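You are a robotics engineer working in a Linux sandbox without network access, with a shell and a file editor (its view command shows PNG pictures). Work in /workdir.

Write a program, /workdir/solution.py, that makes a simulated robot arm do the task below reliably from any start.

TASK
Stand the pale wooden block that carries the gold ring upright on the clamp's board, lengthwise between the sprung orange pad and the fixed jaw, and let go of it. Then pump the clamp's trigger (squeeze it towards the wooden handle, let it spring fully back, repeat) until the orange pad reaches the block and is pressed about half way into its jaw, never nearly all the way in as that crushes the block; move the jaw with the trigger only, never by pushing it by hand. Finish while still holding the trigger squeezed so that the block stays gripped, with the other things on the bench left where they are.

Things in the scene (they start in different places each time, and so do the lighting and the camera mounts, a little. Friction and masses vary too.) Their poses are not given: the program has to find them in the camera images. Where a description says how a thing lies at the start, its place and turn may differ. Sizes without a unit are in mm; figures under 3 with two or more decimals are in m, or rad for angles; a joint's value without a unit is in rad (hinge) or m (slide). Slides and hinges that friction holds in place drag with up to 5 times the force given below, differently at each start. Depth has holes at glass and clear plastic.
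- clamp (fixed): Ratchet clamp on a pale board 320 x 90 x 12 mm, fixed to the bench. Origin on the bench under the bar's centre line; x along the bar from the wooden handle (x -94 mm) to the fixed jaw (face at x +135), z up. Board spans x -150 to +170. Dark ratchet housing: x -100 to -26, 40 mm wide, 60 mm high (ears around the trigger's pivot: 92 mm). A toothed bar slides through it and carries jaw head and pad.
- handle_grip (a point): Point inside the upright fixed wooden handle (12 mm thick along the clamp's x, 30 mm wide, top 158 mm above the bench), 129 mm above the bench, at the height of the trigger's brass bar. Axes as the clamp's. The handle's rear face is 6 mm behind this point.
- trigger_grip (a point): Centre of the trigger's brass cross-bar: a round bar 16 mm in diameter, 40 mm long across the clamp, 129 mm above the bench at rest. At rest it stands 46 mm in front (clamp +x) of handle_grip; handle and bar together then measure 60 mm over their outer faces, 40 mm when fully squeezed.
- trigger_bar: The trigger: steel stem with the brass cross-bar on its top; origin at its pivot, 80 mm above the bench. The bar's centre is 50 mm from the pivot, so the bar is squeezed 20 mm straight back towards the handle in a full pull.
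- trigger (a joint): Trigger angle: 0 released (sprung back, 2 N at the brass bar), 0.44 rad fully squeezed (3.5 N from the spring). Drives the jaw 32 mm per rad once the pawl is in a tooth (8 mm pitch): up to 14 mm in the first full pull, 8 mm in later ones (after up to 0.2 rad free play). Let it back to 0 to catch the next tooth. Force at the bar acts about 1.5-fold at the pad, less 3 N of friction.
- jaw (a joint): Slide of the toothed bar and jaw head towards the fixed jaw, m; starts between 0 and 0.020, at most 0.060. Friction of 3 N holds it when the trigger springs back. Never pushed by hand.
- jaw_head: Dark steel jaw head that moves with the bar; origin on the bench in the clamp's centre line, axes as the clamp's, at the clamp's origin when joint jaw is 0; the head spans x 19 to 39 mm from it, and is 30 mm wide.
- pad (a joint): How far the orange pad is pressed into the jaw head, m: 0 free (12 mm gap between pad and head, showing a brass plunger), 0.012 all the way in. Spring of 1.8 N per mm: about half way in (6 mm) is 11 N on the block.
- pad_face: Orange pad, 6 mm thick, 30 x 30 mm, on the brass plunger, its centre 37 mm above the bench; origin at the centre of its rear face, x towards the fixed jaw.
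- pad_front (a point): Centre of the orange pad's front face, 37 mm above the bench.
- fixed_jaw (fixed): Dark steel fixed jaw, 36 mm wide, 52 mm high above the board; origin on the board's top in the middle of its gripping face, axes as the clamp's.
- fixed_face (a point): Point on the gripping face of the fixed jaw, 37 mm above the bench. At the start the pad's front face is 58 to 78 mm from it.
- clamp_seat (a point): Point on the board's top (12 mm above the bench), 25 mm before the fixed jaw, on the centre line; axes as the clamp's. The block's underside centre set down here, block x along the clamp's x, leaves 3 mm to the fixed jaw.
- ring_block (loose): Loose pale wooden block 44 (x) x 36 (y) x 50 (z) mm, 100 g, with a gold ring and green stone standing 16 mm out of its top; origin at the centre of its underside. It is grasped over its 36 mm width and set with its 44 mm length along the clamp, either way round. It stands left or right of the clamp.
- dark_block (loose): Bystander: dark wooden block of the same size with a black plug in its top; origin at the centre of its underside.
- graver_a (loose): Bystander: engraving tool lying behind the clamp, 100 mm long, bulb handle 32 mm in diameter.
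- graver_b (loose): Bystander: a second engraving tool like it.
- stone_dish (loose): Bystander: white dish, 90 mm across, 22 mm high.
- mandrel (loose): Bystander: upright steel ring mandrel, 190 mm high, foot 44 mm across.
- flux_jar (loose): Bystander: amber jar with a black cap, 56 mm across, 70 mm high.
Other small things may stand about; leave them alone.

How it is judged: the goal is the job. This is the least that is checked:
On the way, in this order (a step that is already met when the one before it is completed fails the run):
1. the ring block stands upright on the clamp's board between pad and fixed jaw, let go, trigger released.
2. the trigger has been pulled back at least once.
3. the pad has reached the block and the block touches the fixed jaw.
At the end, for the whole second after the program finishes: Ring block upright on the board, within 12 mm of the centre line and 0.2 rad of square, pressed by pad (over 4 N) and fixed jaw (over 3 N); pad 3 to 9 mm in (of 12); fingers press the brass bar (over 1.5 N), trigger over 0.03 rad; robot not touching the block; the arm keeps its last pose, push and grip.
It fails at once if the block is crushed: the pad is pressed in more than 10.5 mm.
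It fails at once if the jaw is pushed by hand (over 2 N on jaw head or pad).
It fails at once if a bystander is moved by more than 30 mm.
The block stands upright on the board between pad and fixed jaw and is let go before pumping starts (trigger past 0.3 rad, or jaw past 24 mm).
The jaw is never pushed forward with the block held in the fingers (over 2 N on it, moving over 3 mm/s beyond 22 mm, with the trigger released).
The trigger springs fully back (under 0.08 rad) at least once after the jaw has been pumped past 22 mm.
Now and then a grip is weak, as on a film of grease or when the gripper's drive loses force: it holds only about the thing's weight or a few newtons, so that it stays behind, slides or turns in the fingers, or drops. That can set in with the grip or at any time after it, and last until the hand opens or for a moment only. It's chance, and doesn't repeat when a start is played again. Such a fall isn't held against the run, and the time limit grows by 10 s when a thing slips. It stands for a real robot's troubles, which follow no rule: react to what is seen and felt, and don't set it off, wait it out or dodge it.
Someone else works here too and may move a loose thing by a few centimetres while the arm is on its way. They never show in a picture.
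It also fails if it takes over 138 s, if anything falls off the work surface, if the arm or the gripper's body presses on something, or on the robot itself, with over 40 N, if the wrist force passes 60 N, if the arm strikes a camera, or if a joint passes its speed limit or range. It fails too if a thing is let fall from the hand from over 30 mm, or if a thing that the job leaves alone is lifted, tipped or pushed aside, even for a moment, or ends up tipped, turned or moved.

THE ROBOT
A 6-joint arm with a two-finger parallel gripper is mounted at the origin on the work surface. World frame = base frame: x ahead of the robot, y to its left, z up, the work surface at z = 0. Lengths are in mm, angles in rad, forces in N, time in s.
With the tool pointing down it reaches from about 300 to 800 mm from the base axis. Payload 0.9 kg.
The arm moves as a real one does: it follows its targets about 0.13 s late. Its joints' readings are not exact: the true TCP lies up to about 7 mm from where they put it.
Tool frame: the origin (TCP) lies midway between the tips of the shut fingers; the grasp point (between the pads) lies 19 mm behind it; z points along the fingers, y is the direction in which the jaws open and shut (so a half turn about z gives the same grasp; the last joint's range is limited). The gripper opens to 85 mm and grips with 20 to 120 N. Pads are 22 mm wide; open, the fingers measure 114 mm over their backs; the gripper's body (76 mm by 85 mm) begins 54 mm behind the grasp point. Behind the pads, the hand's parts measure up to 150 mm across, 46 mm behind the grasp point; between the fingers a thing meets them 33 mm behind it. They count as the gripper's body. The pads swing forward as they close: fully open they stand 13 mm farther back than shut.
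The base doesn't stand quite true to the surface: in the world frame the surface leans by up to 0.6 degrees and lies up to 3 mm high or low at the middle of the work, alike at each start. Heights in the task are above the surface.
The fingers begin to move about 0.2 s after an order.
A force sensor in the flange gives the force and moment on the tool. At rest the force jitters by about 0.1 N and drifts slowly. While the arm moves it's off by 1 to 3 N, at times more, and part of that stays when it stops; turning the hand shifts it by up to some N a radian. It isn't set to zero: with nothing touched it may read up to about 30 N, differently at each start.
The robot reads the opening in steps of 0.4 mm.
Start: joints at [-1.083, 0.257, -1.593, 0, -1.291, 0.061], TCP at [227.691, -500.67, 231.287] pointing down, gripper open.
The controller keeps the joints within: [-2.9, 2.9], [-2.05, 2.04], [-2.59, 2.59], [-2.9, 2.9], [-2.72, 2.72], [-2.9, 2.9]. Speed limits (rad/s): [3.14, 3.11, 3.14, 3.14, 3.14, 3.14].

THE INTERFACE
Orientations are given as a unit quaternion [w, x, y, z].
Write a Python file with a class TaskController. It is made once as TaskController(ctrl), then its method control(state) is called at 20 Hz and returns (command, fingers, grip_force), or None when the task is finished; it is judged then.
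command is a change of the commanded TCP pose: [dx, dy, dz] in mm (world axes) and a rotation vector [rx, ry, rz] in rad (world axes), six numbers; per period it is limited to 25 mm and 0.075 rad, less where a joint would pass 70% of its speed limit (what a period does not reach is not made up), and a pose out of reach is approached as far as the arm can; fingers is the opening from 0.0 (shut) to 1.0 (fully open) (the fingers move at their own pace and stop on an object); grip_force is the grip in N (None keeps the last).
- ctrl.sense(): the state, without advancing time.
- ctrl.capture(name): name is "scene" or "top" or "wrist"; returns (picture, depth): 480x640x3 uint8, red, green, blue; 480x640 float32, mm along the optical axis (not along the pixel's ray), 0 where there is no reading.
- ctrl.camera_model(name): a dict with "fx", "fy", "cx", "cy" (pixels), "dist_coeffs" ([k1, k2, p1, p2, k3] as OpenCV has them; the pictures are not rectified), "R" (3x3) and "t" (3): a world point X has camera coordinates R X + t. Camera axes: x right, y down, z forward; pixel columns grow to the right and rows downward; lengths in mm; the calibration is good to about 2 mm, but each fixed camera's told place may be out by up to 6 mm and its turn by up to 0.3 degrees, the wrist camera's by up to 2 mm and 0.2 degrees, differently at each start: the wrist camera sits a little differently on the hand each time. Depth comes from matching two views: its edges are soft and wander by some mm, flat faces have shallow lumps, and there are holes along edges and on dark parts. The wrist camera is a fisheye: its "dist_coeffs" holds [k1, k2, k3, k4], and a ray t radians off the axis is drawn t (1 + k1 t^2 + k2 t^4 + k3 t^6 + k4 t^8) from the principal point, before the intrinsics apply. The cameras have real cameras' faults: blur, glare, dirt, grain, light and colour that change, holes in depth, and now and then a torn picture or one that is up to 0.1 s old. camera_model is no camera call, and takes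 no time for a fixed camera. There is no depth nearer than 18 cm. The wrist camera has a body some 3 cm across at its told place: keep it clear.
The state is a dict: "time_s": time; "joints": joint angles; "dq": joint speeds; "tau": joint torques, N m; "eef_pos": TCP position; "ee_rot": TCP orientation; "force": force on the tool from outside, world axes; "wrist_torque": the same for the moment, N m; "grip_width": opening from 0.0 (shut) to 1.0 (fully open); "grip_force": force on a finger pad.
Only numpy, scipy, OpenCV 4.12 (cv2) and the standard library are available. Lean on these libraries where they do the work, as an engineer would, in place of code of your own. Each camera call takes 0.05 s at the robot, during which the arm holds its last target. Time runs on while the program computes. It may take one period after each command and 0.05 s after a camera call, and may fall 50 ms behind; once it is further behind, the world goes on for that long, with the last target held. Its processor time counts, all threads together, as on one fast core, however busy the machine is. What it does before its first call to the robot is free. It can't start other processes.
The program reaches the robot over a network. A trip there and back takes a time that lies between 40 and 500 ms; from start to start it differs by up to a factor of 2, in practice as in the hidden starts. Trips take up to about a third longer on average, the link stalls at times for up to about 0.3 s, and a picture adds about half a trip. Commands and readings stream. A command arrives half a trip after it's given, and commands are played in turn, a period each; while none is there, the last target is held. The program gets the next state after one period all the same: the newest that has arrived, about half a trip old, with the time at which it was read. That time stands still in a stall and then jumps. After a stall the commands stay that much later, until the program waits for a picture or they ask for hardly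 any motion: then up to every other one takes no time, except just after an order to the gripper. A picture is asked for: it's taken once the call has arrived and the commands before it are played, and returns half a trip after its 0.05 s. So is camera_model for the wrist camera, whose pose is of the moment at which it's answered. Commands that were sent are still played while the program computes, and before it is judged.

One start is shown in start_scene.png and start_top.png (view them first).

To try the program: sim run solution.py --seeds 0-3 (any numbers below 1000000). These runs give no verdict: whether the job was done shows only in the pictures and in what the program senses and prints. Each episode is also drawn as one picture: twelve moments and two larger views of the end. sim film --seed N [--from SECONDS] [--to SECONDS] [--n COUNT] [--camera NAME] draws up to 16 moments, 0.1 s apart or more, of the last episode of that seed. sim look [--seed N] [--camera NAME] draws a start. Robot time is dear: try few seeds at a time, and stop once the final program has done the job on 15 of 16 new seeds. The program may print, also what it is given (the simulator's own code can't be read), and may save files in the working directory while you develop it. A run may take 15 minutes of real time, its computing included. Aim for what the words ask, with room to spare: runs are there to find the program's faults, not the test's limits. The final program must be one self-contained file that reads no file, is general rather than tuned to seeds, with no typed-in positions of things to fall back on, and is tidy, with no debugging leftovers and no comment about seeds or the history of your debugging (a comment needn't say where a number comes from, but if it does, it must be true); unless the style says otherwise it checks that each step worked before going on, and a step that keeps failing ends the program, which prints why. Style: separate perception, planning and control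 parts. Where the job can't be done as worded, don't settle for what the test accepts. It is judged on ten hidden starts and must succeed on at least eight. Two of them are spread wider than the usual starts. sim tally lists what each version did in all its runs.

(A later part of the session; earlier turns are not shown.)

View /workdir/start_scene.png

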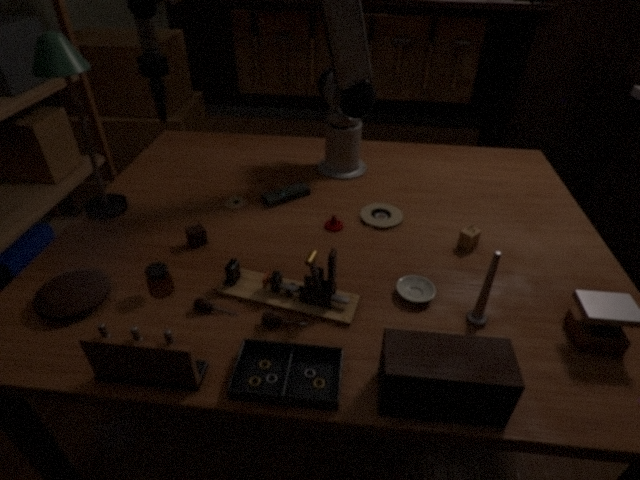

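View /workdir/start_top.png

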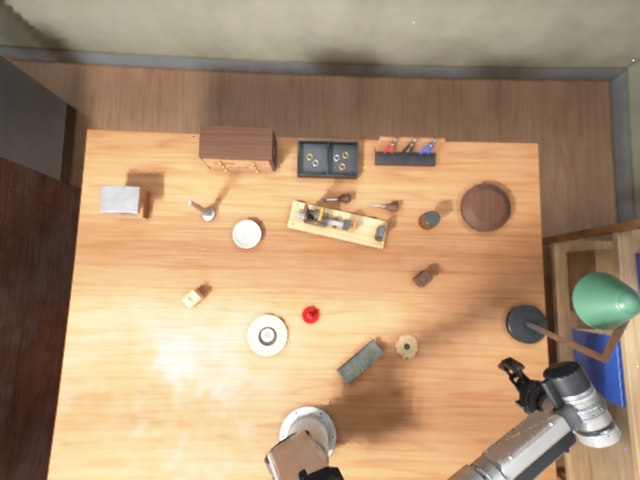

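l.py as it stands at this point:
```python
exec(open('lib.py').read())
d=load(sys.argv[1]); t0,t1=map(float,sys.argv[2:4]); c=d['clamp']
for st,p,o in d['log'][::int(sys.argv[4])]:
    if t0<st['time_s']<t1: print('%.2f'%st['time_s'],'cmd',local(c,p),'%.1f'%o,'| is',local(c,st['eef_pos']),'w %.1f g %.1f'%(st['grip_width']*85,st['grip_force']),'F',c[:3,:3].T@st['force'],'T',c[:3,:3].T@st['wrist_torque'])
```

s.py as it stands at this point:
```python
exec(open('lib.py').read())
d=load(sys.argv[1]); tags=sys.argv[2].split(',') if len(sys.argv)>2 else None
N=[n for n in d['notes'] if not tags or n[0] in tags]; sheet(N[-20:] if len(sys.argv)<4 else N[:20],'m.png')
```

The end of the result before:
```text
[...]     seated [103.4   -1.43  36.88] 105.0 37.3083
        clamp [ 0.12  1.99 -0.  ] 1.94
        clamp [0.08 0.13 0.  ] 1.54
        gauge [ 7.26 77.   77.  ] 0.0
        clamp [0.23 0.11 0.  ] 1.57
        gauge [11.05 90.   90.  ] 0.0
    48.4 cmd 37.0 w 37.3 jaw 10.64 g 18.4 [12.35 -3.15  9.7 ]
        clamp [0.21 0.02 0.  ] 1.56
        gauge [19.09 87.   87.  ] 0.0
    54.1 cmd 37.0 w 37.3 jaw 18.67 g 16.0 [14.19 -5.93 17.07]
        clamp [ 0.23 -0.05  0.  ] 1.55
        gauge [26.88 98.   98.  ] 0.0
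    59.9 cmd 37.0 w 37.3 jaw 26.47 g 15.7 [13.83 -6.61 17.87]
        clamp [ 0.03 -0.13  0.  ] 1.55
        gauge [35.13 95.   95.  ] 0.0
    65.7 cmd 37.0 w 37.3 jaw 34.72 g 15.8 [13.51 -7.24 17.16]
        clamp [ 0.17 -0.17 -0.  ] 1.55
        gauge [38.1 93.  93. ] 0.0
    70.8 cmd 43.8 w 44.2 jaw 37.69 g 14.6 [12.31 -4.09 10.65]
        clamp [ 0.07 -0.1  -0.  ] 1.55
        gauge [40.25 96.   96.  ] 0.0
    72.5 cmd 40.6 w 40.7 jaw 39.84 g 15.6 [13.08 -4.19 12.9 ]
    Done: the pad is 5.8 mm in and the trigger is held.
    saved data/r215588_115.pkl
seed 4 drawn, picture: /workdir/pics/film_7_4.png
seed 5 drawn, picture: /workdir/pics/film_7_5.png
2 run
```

```bash
cd /workdir; python3 l.py data/r215588_115.pkl 31.5 36 2 | cut -c1-140;python3 l.py data/r215588_115.pkl 66 75 3 | cut -c1-140; python3 l.py data/r215571_780.pkl 55 62 3 | cut -c1-140; python3 s.py data/r215588_115.pkl stone,gauge,block,jaw
```

View /workdir/m.png

View /workdir/pics/film_7_5.png

```text
31.83 cmd [103.77  -2.08  38.2 ] 0.0 | is [103.95  -1.51  40.06] w 35.3 g 39.9 F [ 7.17  4.34 -2.13] T [ 0.21 -0.48 -0.35]
31.94 cmd [103.77  -2.07  37.7 ] 0.0 | is [104.    -1.69  39.67] w 35.3 g 39.9 F [ 7.1   4.37 -2.31] T [ 0.2  -0.45 -0.33]
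32.03 cmd [103.78  -2.06  37.2 ] 0.0 | is [104.03  -1.78  39.5 ] w 35.3 g 39.9 F [ 7.4   4.35 -2.28] T [ 0.22 -0.46 -0.36]
32.14 cmd [103.78  -2.05  36.7 ] 0.0 | is [104.05  -1.84  39.38] w 35.3 g 39.9 F [ 7.38  4.41 -2.15] T [ 0.2  -0.48 -0.36]
32.24 cmd [103.78  -2.04  36.2 ] 0.0 | is [104.06  -1.88  39.31] w 35.3 g 39.9 F [ 7.1   4.38 -1.96] T [ 0.22 -0.47 -0.36]
32.34 cmd [103.78  -2.03  35.7 ] 0.0 | is [104.07  -1.9   39.27] w 35.3 g 39.9 F [ 7.27  4.54 -2.02] T [ 0.22 -0.47 -0.35]
32.42 cmd [103.78  -2.03  35.2 ] 0.0 | is [104.06  -1.88  39.08] w 35.3 g 39.9 F [ 7.35  4.1  -2.16] T [ 0.21 -0.48 -0.36]
32.54 cmd [103.78  -2.02  34.7 ] 0.0 | is [104.06  -1.89  38.52] w 35.3 g 39.9 F [ 7.27  4.29 -1.7 ] T [ 0.23 -0.46 -0.35]
32.63 cmd [103.78  -2.01  34.2 ] 0.0 | is [104.08  -1.92  38.03] w 35.3 g 39.9 F [ 7.19  4.13 -1.89] T [ 0.21 -0.46 -0.35]
32.73 cmd [103.78  -2.    33.7 ] 0.0 | is [104.07  -1.9   37.53] w 35.3 g 39.9 F [ 7.12  4.21 -2.53] T [ 0.2  -0.45 -0.34]
32.83 cmd [103.78  -1.99  33.2 ] 0.0 | is [104.07  -1.9   37.03] w 35.3 g 39.9 F [ 7.19  4.72 -2.52] T [ 0.22 -0.47 -0.35]
32.94 cmd [103.78  -1.98  32.7 ] 0.0 | is [104.07  -1.88  36.51] w 35.3 g 39.9 F [ 7.1   4.64 -2.94] T [ 0.21 -0.48 -0.35]
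33.04 cmd [103.78  -1.98  32.2 ] 0.0 | is [104.07  -1.87  36.01] w 35.3 g 39.9 F [ 7.15  4.75 -2.62] T [ 0.23 -0.47 -0.36]
33.14 cmd [103.78  -1.97  31.7 ] 0.0 | is [104.08  -1.86  35.51] w 35.3 g 39.9 F [ 7.29  4.77 -2.35] T [ 0.25 -0.47 -0.36]
33.23 cmd [103.79  -1.96  31.2 ] 0.0 | is [104.05  -1.87  35.04] w 35.3 g 39.9 F [ 6.82  5.03 -2.29] T [ 0.27 -0.46 -0.37]
33.34 cmd [103.79  -1.95  30.95] 0.0 | is [103.94  -1.85  34.62] w 35.3 g 40.8 F [7.39 4.58 3.56] T [ 0.08 -0.57 -0.35]
33.43 cmd [103.78  -1.97  31.7 ] 0.0 | is [103.94  -1.83  34.58] w 35.3 g 41.3 F [7.87 3.6  7.97] T [-0.14 -0.62 -0.34]
34.03 cmd [103.78  -2.03  35.36] 0.0 | is [103.94  -1.74  34.39] w 35.3 g 44.8 F [ 9.3  -1.78 36.98] T [-1.58 -0.89 -0.34]
34.12 cmd [103.78  -2.04  36.11] 66.0 | is [103.94  -1.74  34.39] w 35.3 g 44.8 F [ 9.3  -1.61 36.97] T [-1.58 -0.89 -0.35]
34.23 cmd [103.78  -2.04  36.11] 66.0 | is [103.95  -1.74  34.39] w 35.3 g 44.8 F [ 9.31 -1.65 37.03] T [-1.58 -0.88 -0.34]
34.33 cmd [103.78  -2.04  36.11] 66.0 | is [103.94  -1.74  34.38] w 35.3 g 44.8 F [ 9.23 -1.74 37.01] T [-1.58 -0.87 -0.33]
34.43 cmd [103.78  -2.04  36.11] 66.0 | is [103.94  -1.74  34.39] w 35.3 g 44.8 F [ 9.24 -1.78 36.98] T [-1.59 -0.89 -0.34]
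34.52 cmd [103.78  -2.04  36.11] 66.0 | is [103.94  -1.74  34.39] w 35.3 g 44.8 F [ 9.28 -1.82 36.9 ] T [-1.58 -0.89 -0.35]
34.62 cmd [103.78  -2.06  37.13] 66.0 | is [103.95  -1.77  34.43] w 35.3 g 43.7 F [ 8.83  0.54 28.16] T [-1.   -0.79 -0.33]
35.22 cmd [103.76  -2.19  44.91] 66.0 | is [104.1   -2.46  35.59] w 66.1 g 0.0 F [ 7.21  4.56 -2.07] T [ 0.2  -0.5  -0.35]
35.32 cmd [103.74  -2.42  58.7 ] 66.0 | is [104.07  -2.37  36.  ] w 66.1 g 0.0 F [ 6.85  4.18 -1.64] T [ 0.18 -0.47 -0.36]
35.42 cmd [103.71  -2.7   75.33] 66.0 | is [104.06  -2.35  36.21] w 66.1 g 0.0 F [ 6.89  4.33 -1.61] T [ 0.2  -0.47 -0.34]
35.52 cmd [103.68  -2.96  90.99] 66.0 | is [104.06  -2.36  36.29] w 66.1 g 0.0 F [ 6.81  4.24 -1.55] T [ 0.2  -0.46 -0.33]
35.62 cmd [103.66  -3.15 102.1 ] 66.0 | is [104.07  -2.36  36.34] w 66.1 g 0.0 F [ 6.85  4.19 -1.49] T [ 0.2  -0.46 -0.34]
35.73 cmd [103.65  -3.22 106.1 ] 66.0 | is [104.16  -2.72  36.83] w 66.1 g 0.0 F [ 6.48  4.26 -1.03] T [ 0.21 -0.42 -0.33]
35.82 cmd [ 99.84  -3.22 107.35] 85.0 | is [104.49  -4.02  40.39] w 66.1 g 0.0 F [ 7.19  4.33 -2.35] T [ 0.18 -0.45 -0.33]
35.92 cmd [ 90.63  -3.22 110.37] 85.0 | is [104.34  -3.74  52.42] w 66.1 g 0.0 F [ 6.5   4.23 -1.64] T [ 0.21 -0.45 -0.33]
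66.15 cmd [-77.22  -0.   115.  ] 47.7 | is [-81.51   0.66 117.85] w 37.3 g 15.8 F [13.47 -7.13 17.42] T [-1.24 -1.29  0.17]
66.29 cmd [-75.15   0.   115.  ] 52.9 | is [-81.51   0.66 117.86] w 37.3 g 15.8 F [13.4  -7.02 17.35] T [-1.24 -1.3   0.17]
66.45 cmd [-73.12  -0.   115.  ] 57.9 | is [-81.4    0.64 117.73] w 38.0 g 6.1 F [16.95 -3.29  9.47] T [-0.53 -2.04  0.13]
66.60 cmd [-71.38  -0.   115.  ] 62.3 | is [-81.39   0.55 117.6 ] w 40.3 g 1.6 F [13.13 -0.22 -0.08] T [-0.01 -1.25  0.2 ]
66.75 cmd [-70.14  -0.   115.  ] 65.4 | is [-79.62   0.54 116.25] w 44.2 g 1.2 F [11.98  0.69  0.2 ] T [ 0.13 -1.18  0.21]
66.89 cmd [-69.54  -0.   115.  ] 66.9 | is [-76.49   0.09 114.34] w 48.8 g 0.7 F [10.45  0.89 -1.8 ] T [ 0.23 -0.82  0.22]
67.05 cmd [-69.5  -0.  115. ] 67.0 | is [-73.61  -0.49 113.77] w 53.8 g 0.6 F [11.22  0.53 -2.14] T [ 0.06 -0.84  0.22]
67.19 cmd [-69.5  -0.  115. ] 67.0 | is [-71.78  -0.28 114.72] w 58.4 g 0.3 F [10.3  -0.57 -2.05] T [-0.02 -0.74  0.23]
67.34 cmd [-69.52   0.   115.  ] 66.9 | is [-70.67   0.27 115.51] w 62.6 g 0.0 F [ 9.8  -0.01 -1.29] T [ 0.02 -0.66  0.21]
67.98 cmd [-69.85   0.   115.  ] 66.1 | is [-69.31   0.1  115.52] w 66.8 g 0.0 F [ 9.65  0.1  -1.22] T [ 0.03 -0.64  0.2 ]
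68.14 cmd [-70.54  -0.   115.  ] 64.2 | is [-69.3    0.1  115.52] w 66.8 g 0.0 F [ 9.79  0.38 -1.17] T [ 0.04 -0.64  0.21]
68.28 cmd [-71.52  -0.   115.  ] 61.5 | is [-69.29   0.1  115.52] w 66.8 g 0.0 F [ 9.61  0.12 -1.29] T [ 0.04 -0.65  0.21]
68.44 cmd [-72.72  -0.   115.  ] 58.3 | is [-69.29   0.1  115.52] w 66.8 g 0.0 F [ 9.77  0.26 -1.19] T [ 0.02 -0.65  0.21]
68.59 cmd [-74.02  -0.   115.  ] 54.8 | is [-69.29   0.1  115.51] w 66.8 g 0.0 F [ 9.58 -0.02 -1.29] T [ 0.02 -0.64  0.22]
68.74 cmd [-75.29  -0.   115.  ] 51.4 | is [-69.29   0.1  115.51] w 65.7 g 0.0 F [ 9.61  0.11 -0.98] T [ 0.01 -0.65  0.21]
68.89 cmd [-76.43  -0.   115.  ] 48.3 | is [-69.29   0.09 115.51] w 63.4 g 0.0 F [ 9.77  0.11 -0.83] T [ 0.02 -0.64  0.22]
69.03 cmd [-77.33  -0.   115.  ] 45.9 | is [-70.35  -0.06 115.79] w 61.1 g 0.0 F [ 9.91 -0.12 -1.97] T [ 0.01 -0.66  0.21]
69.18 cmd [-77.9  -0.  115. ] 44.3 | is [-72.49   0.45 116.6 ] w 58.0 g 2.0 F [15.55 -0.36  2.27] T [-0.06 -1.6   0.18]
69.34 cmd [-78.1  -0.  115. ] 43.8 | is [-74.37   0.61 116.22] w 54.2 g 2.0 F [14.82  0.12  2.37] T [ 0.02 -1.49  0.22]
69.49 cmd [-78.1  -0.  115. ] 43.8 | is [-75.13   0.52 116.03] w 50.7 g 4.3 F [19.67  0.49  6.2 ] T [ 0.07 -2.47  0.19]
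69.63 cmd [-78.1  -0.  115. ] 43.8 | is [-76.11   0.53 116.57] w 48.0 g 13.5 F [13.92 -2.71 12.76] T [-0.48 -1.72  0.26]
69.79 cmd [-78.1  -0.  115. ] 43.8 | is [-77.31   0.55 116.94] w 45.7 g 13.8 F [12.05 -3.55 11.13] T [-0.55 -1.46  0.24]
69.94 cmd [-78.1  -0.  115. ] 43.8 | is [-77.95   0.56 117.13] w 44.6 g 14.6 F [12.11 -4.25 11.66] T [-0.74 -1.38  0.24]
70.97 cmd [-78.91  -0.   115.  ] 42.2 | is [-78.12   0.56 117.19] w 44.2 g 14.6 F [12.36 -4.12 10.66] T [-0.72 -1.52  0.23]
71.13 cmd [-79.72  -0.   115.  ] 40.6 | is [-78.12   0.57 117.2 ] w 44.2 g 14.6 F [12.29 -4.15 10.54] T [-0.72 -1.52  0.25]
71.28 cmd [-79.72  -0.   115.  ] 40.6 | is [-78.12   0.56 117.19] w 44.2 g 14.6 F [12.42 -4.1  10.56] T [-0.71 -1.52  0.24]
71.42 cmd [-79.72  -0.   115.  ] 40.6 | is [-78.12   0.57 117.2 ] w 44.2 g 14.6 F [12.37 -3.96 10.56] T [-0.73 -1.52  0.24]
71.58 cmd [-79.72  -0.   115.  ] 40.6 | is [-78.23   0.54 117.21] w 43.8 g 13.2 F [15.39 -3.96 12.31] T [-0.61 -1.99  0.25]
71.73 cmd [-79.72  -0.   115.  ] 40.6 | is [-79.24   0.55 117.51] w 41.9 g 15.3 F [11.7  -6.49 13.66] T [-1.13 -1.4   0.31]
55.02 cmd [-69.5   0.  115. ] 67.0 | is [-70.66   0.22 115.51] w 63.0 g 0.0 F [ 2.74 -2.66 -2.57] T [-0.07 -0.06  0.01]
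55.61 cmd [-69.68   0.   115.  ] 66.5 | is [-69.4    0.11 115.53] w 66.8 g 0.0 F [ 2.76 -3.09 -2.4 ] T [-0.08 -0.07  0.  ]
55.77 cmd [-70.21   0.   115.  ] 65.1 | is [-69.37   0.1  115.52] w 66.8 g 0.0 F [ 3.06 -2.96 -2.58] T [-0.07 -0.07  0.  ]
55.92 cmd [-71.06   0.   115.  ] 62.9 | is [-69.37   0.1  115.52] w 66.8 g 0.0 F [ 2.77 -3.21 -2.5 ] T [-0.07 -0.07  0.01]
56.06 cmd [-72.14   0.   115.  ] 60.0 | is [-69.36   0.1  115.52] w 66.8 g 0.0 F [ 2.89 -2.96 -2.53] T [-0.09 -0.07  0.01]
56.21 cmd [-73.39   0.   115.  ] 56.8 | is [-69.37   0.11 115.52] w 66.8 g 0.0 F [ 2.6  -2.98 -2.57] T [-0.07 -0.07 -0.  ]
56.37 cmd [-74.71   0.   115.  ] 53.3 | is [-69.37   0.1  115.52] w 65.7 g 0.0 F [ 2.76 -3.11 -2.74] T [-0.07 -0.07  0.01]
56.52 cmd [-76.   0. 115.] 49.9 | is [-69.36   0.11 115.52] w 63.8 g 0.0 F [ 2.89 -2.88 -2.74] T [-0.06 -0.08  0.  ]
56.67 cmd [-77.15   0.   115.  ] 46.9 | is [-70.04  -0.06 115.63] w 61.5 g 0.0 F [ 4.02 -3.06 -2.92] T [-0.07 -0.09  0.01]
56.81 cmd [-78.08   0.   115.  ] 44.4 | is [-71.82   0.23 116.81] w 58.4 g 2.0 F [ 9.06 -5.31  1.77] T [-0.39 -1.03 -0.05]
56.96 cmd [-78.72   0.   115.  ] 42.8 | is [-73.75   0.75 116.81] w 55.3 g 2.1 F [ 8.48 -3.74  1.52] T [-0.16 -1.04 -0.06]
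57.12 cmd [-79.02   0.   115.  ] 42.0 | is [-75.43   0.77 116.13] w 51.5 g 2.8 F [ 8.71 -3.    3.16] T [ 0.   -1.19 -0.03]
57.27 cmd [-79.04   0.   115.  ] 41.9 | is [-75.8    0.78 116.58] w 48.4 g 7.5 F [ 7.46 -5.72  5.86] T [-0.59 -1.06 -0.03]
57.42 cmd [-79.04   0.   115.  ] 41.9 | is [-77.13   0.78 117.  ] w 45.7 g 9.1 F [ 6.74 -6.45  7.66] T [-0.73 -1.   -0.04]
57.57 cmd [-79.04   0.   115.  ] 41.9 | is [-78.12   0.79 117.31] w 43.8 g 10.5 F [ 5.58 -7.22  8.55] T [-0.76 -0.86 -0.06]
57.71 cmd [-79.04   0.   115.  ] 41.9 | is [-78.67   0.8  117.47] w 42.6 g 11.6 F [ 5.24 -6.9   9.94] T [-0.72 -0.72 -0.08]
58.62 cmd [-79.41   0.   115.  ] 41.2 | is [-78.86   0.79 117.53] w 42.3 g 11.3 F [ 5.64 -6.09  8.64] T [-0.62 -0.8  -0.08]
58.77 cmd [-80.41   0.   115.  ] 39.2 | is [-78.86   0.79 117.53] w 42.3 g 11.2 F [ 5.48 -6.16  8.74] T [-0.62 -0.79 -0.09]
58.92 cmd [-80.5   0.  115. ] 39.0 | is [-78.86   0.8  117.52] w 42.3 g 11.3 F [ 5.32 -6.21  8.75] T [-0.63 -0.8  -0.09]
59.08 cmd [-80.5   0.  115. ] 39.0 | is [-78.86   0.79 117.52] w 42.3 g 11.3 F [ 5.38 -6.08  8.81] T [-0.62 -0.8  -0.09]
59.23 cmd [-80.5   0.  115. ] 39.0 | is [-78.98   0.79 117.53] w 41.9 g 10.0 F [ 7.66 -7.14 11.42] T [-0.76 -1.18 -0.05]
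59.37 cmd [-80.5   0.  115. ] 39.0 | is [-79.72   0.79 117.74] w 40.3 g 13.4 F [ 5.91 -8.54 14.58] T [-1.05 -0.71 -0.05]
```

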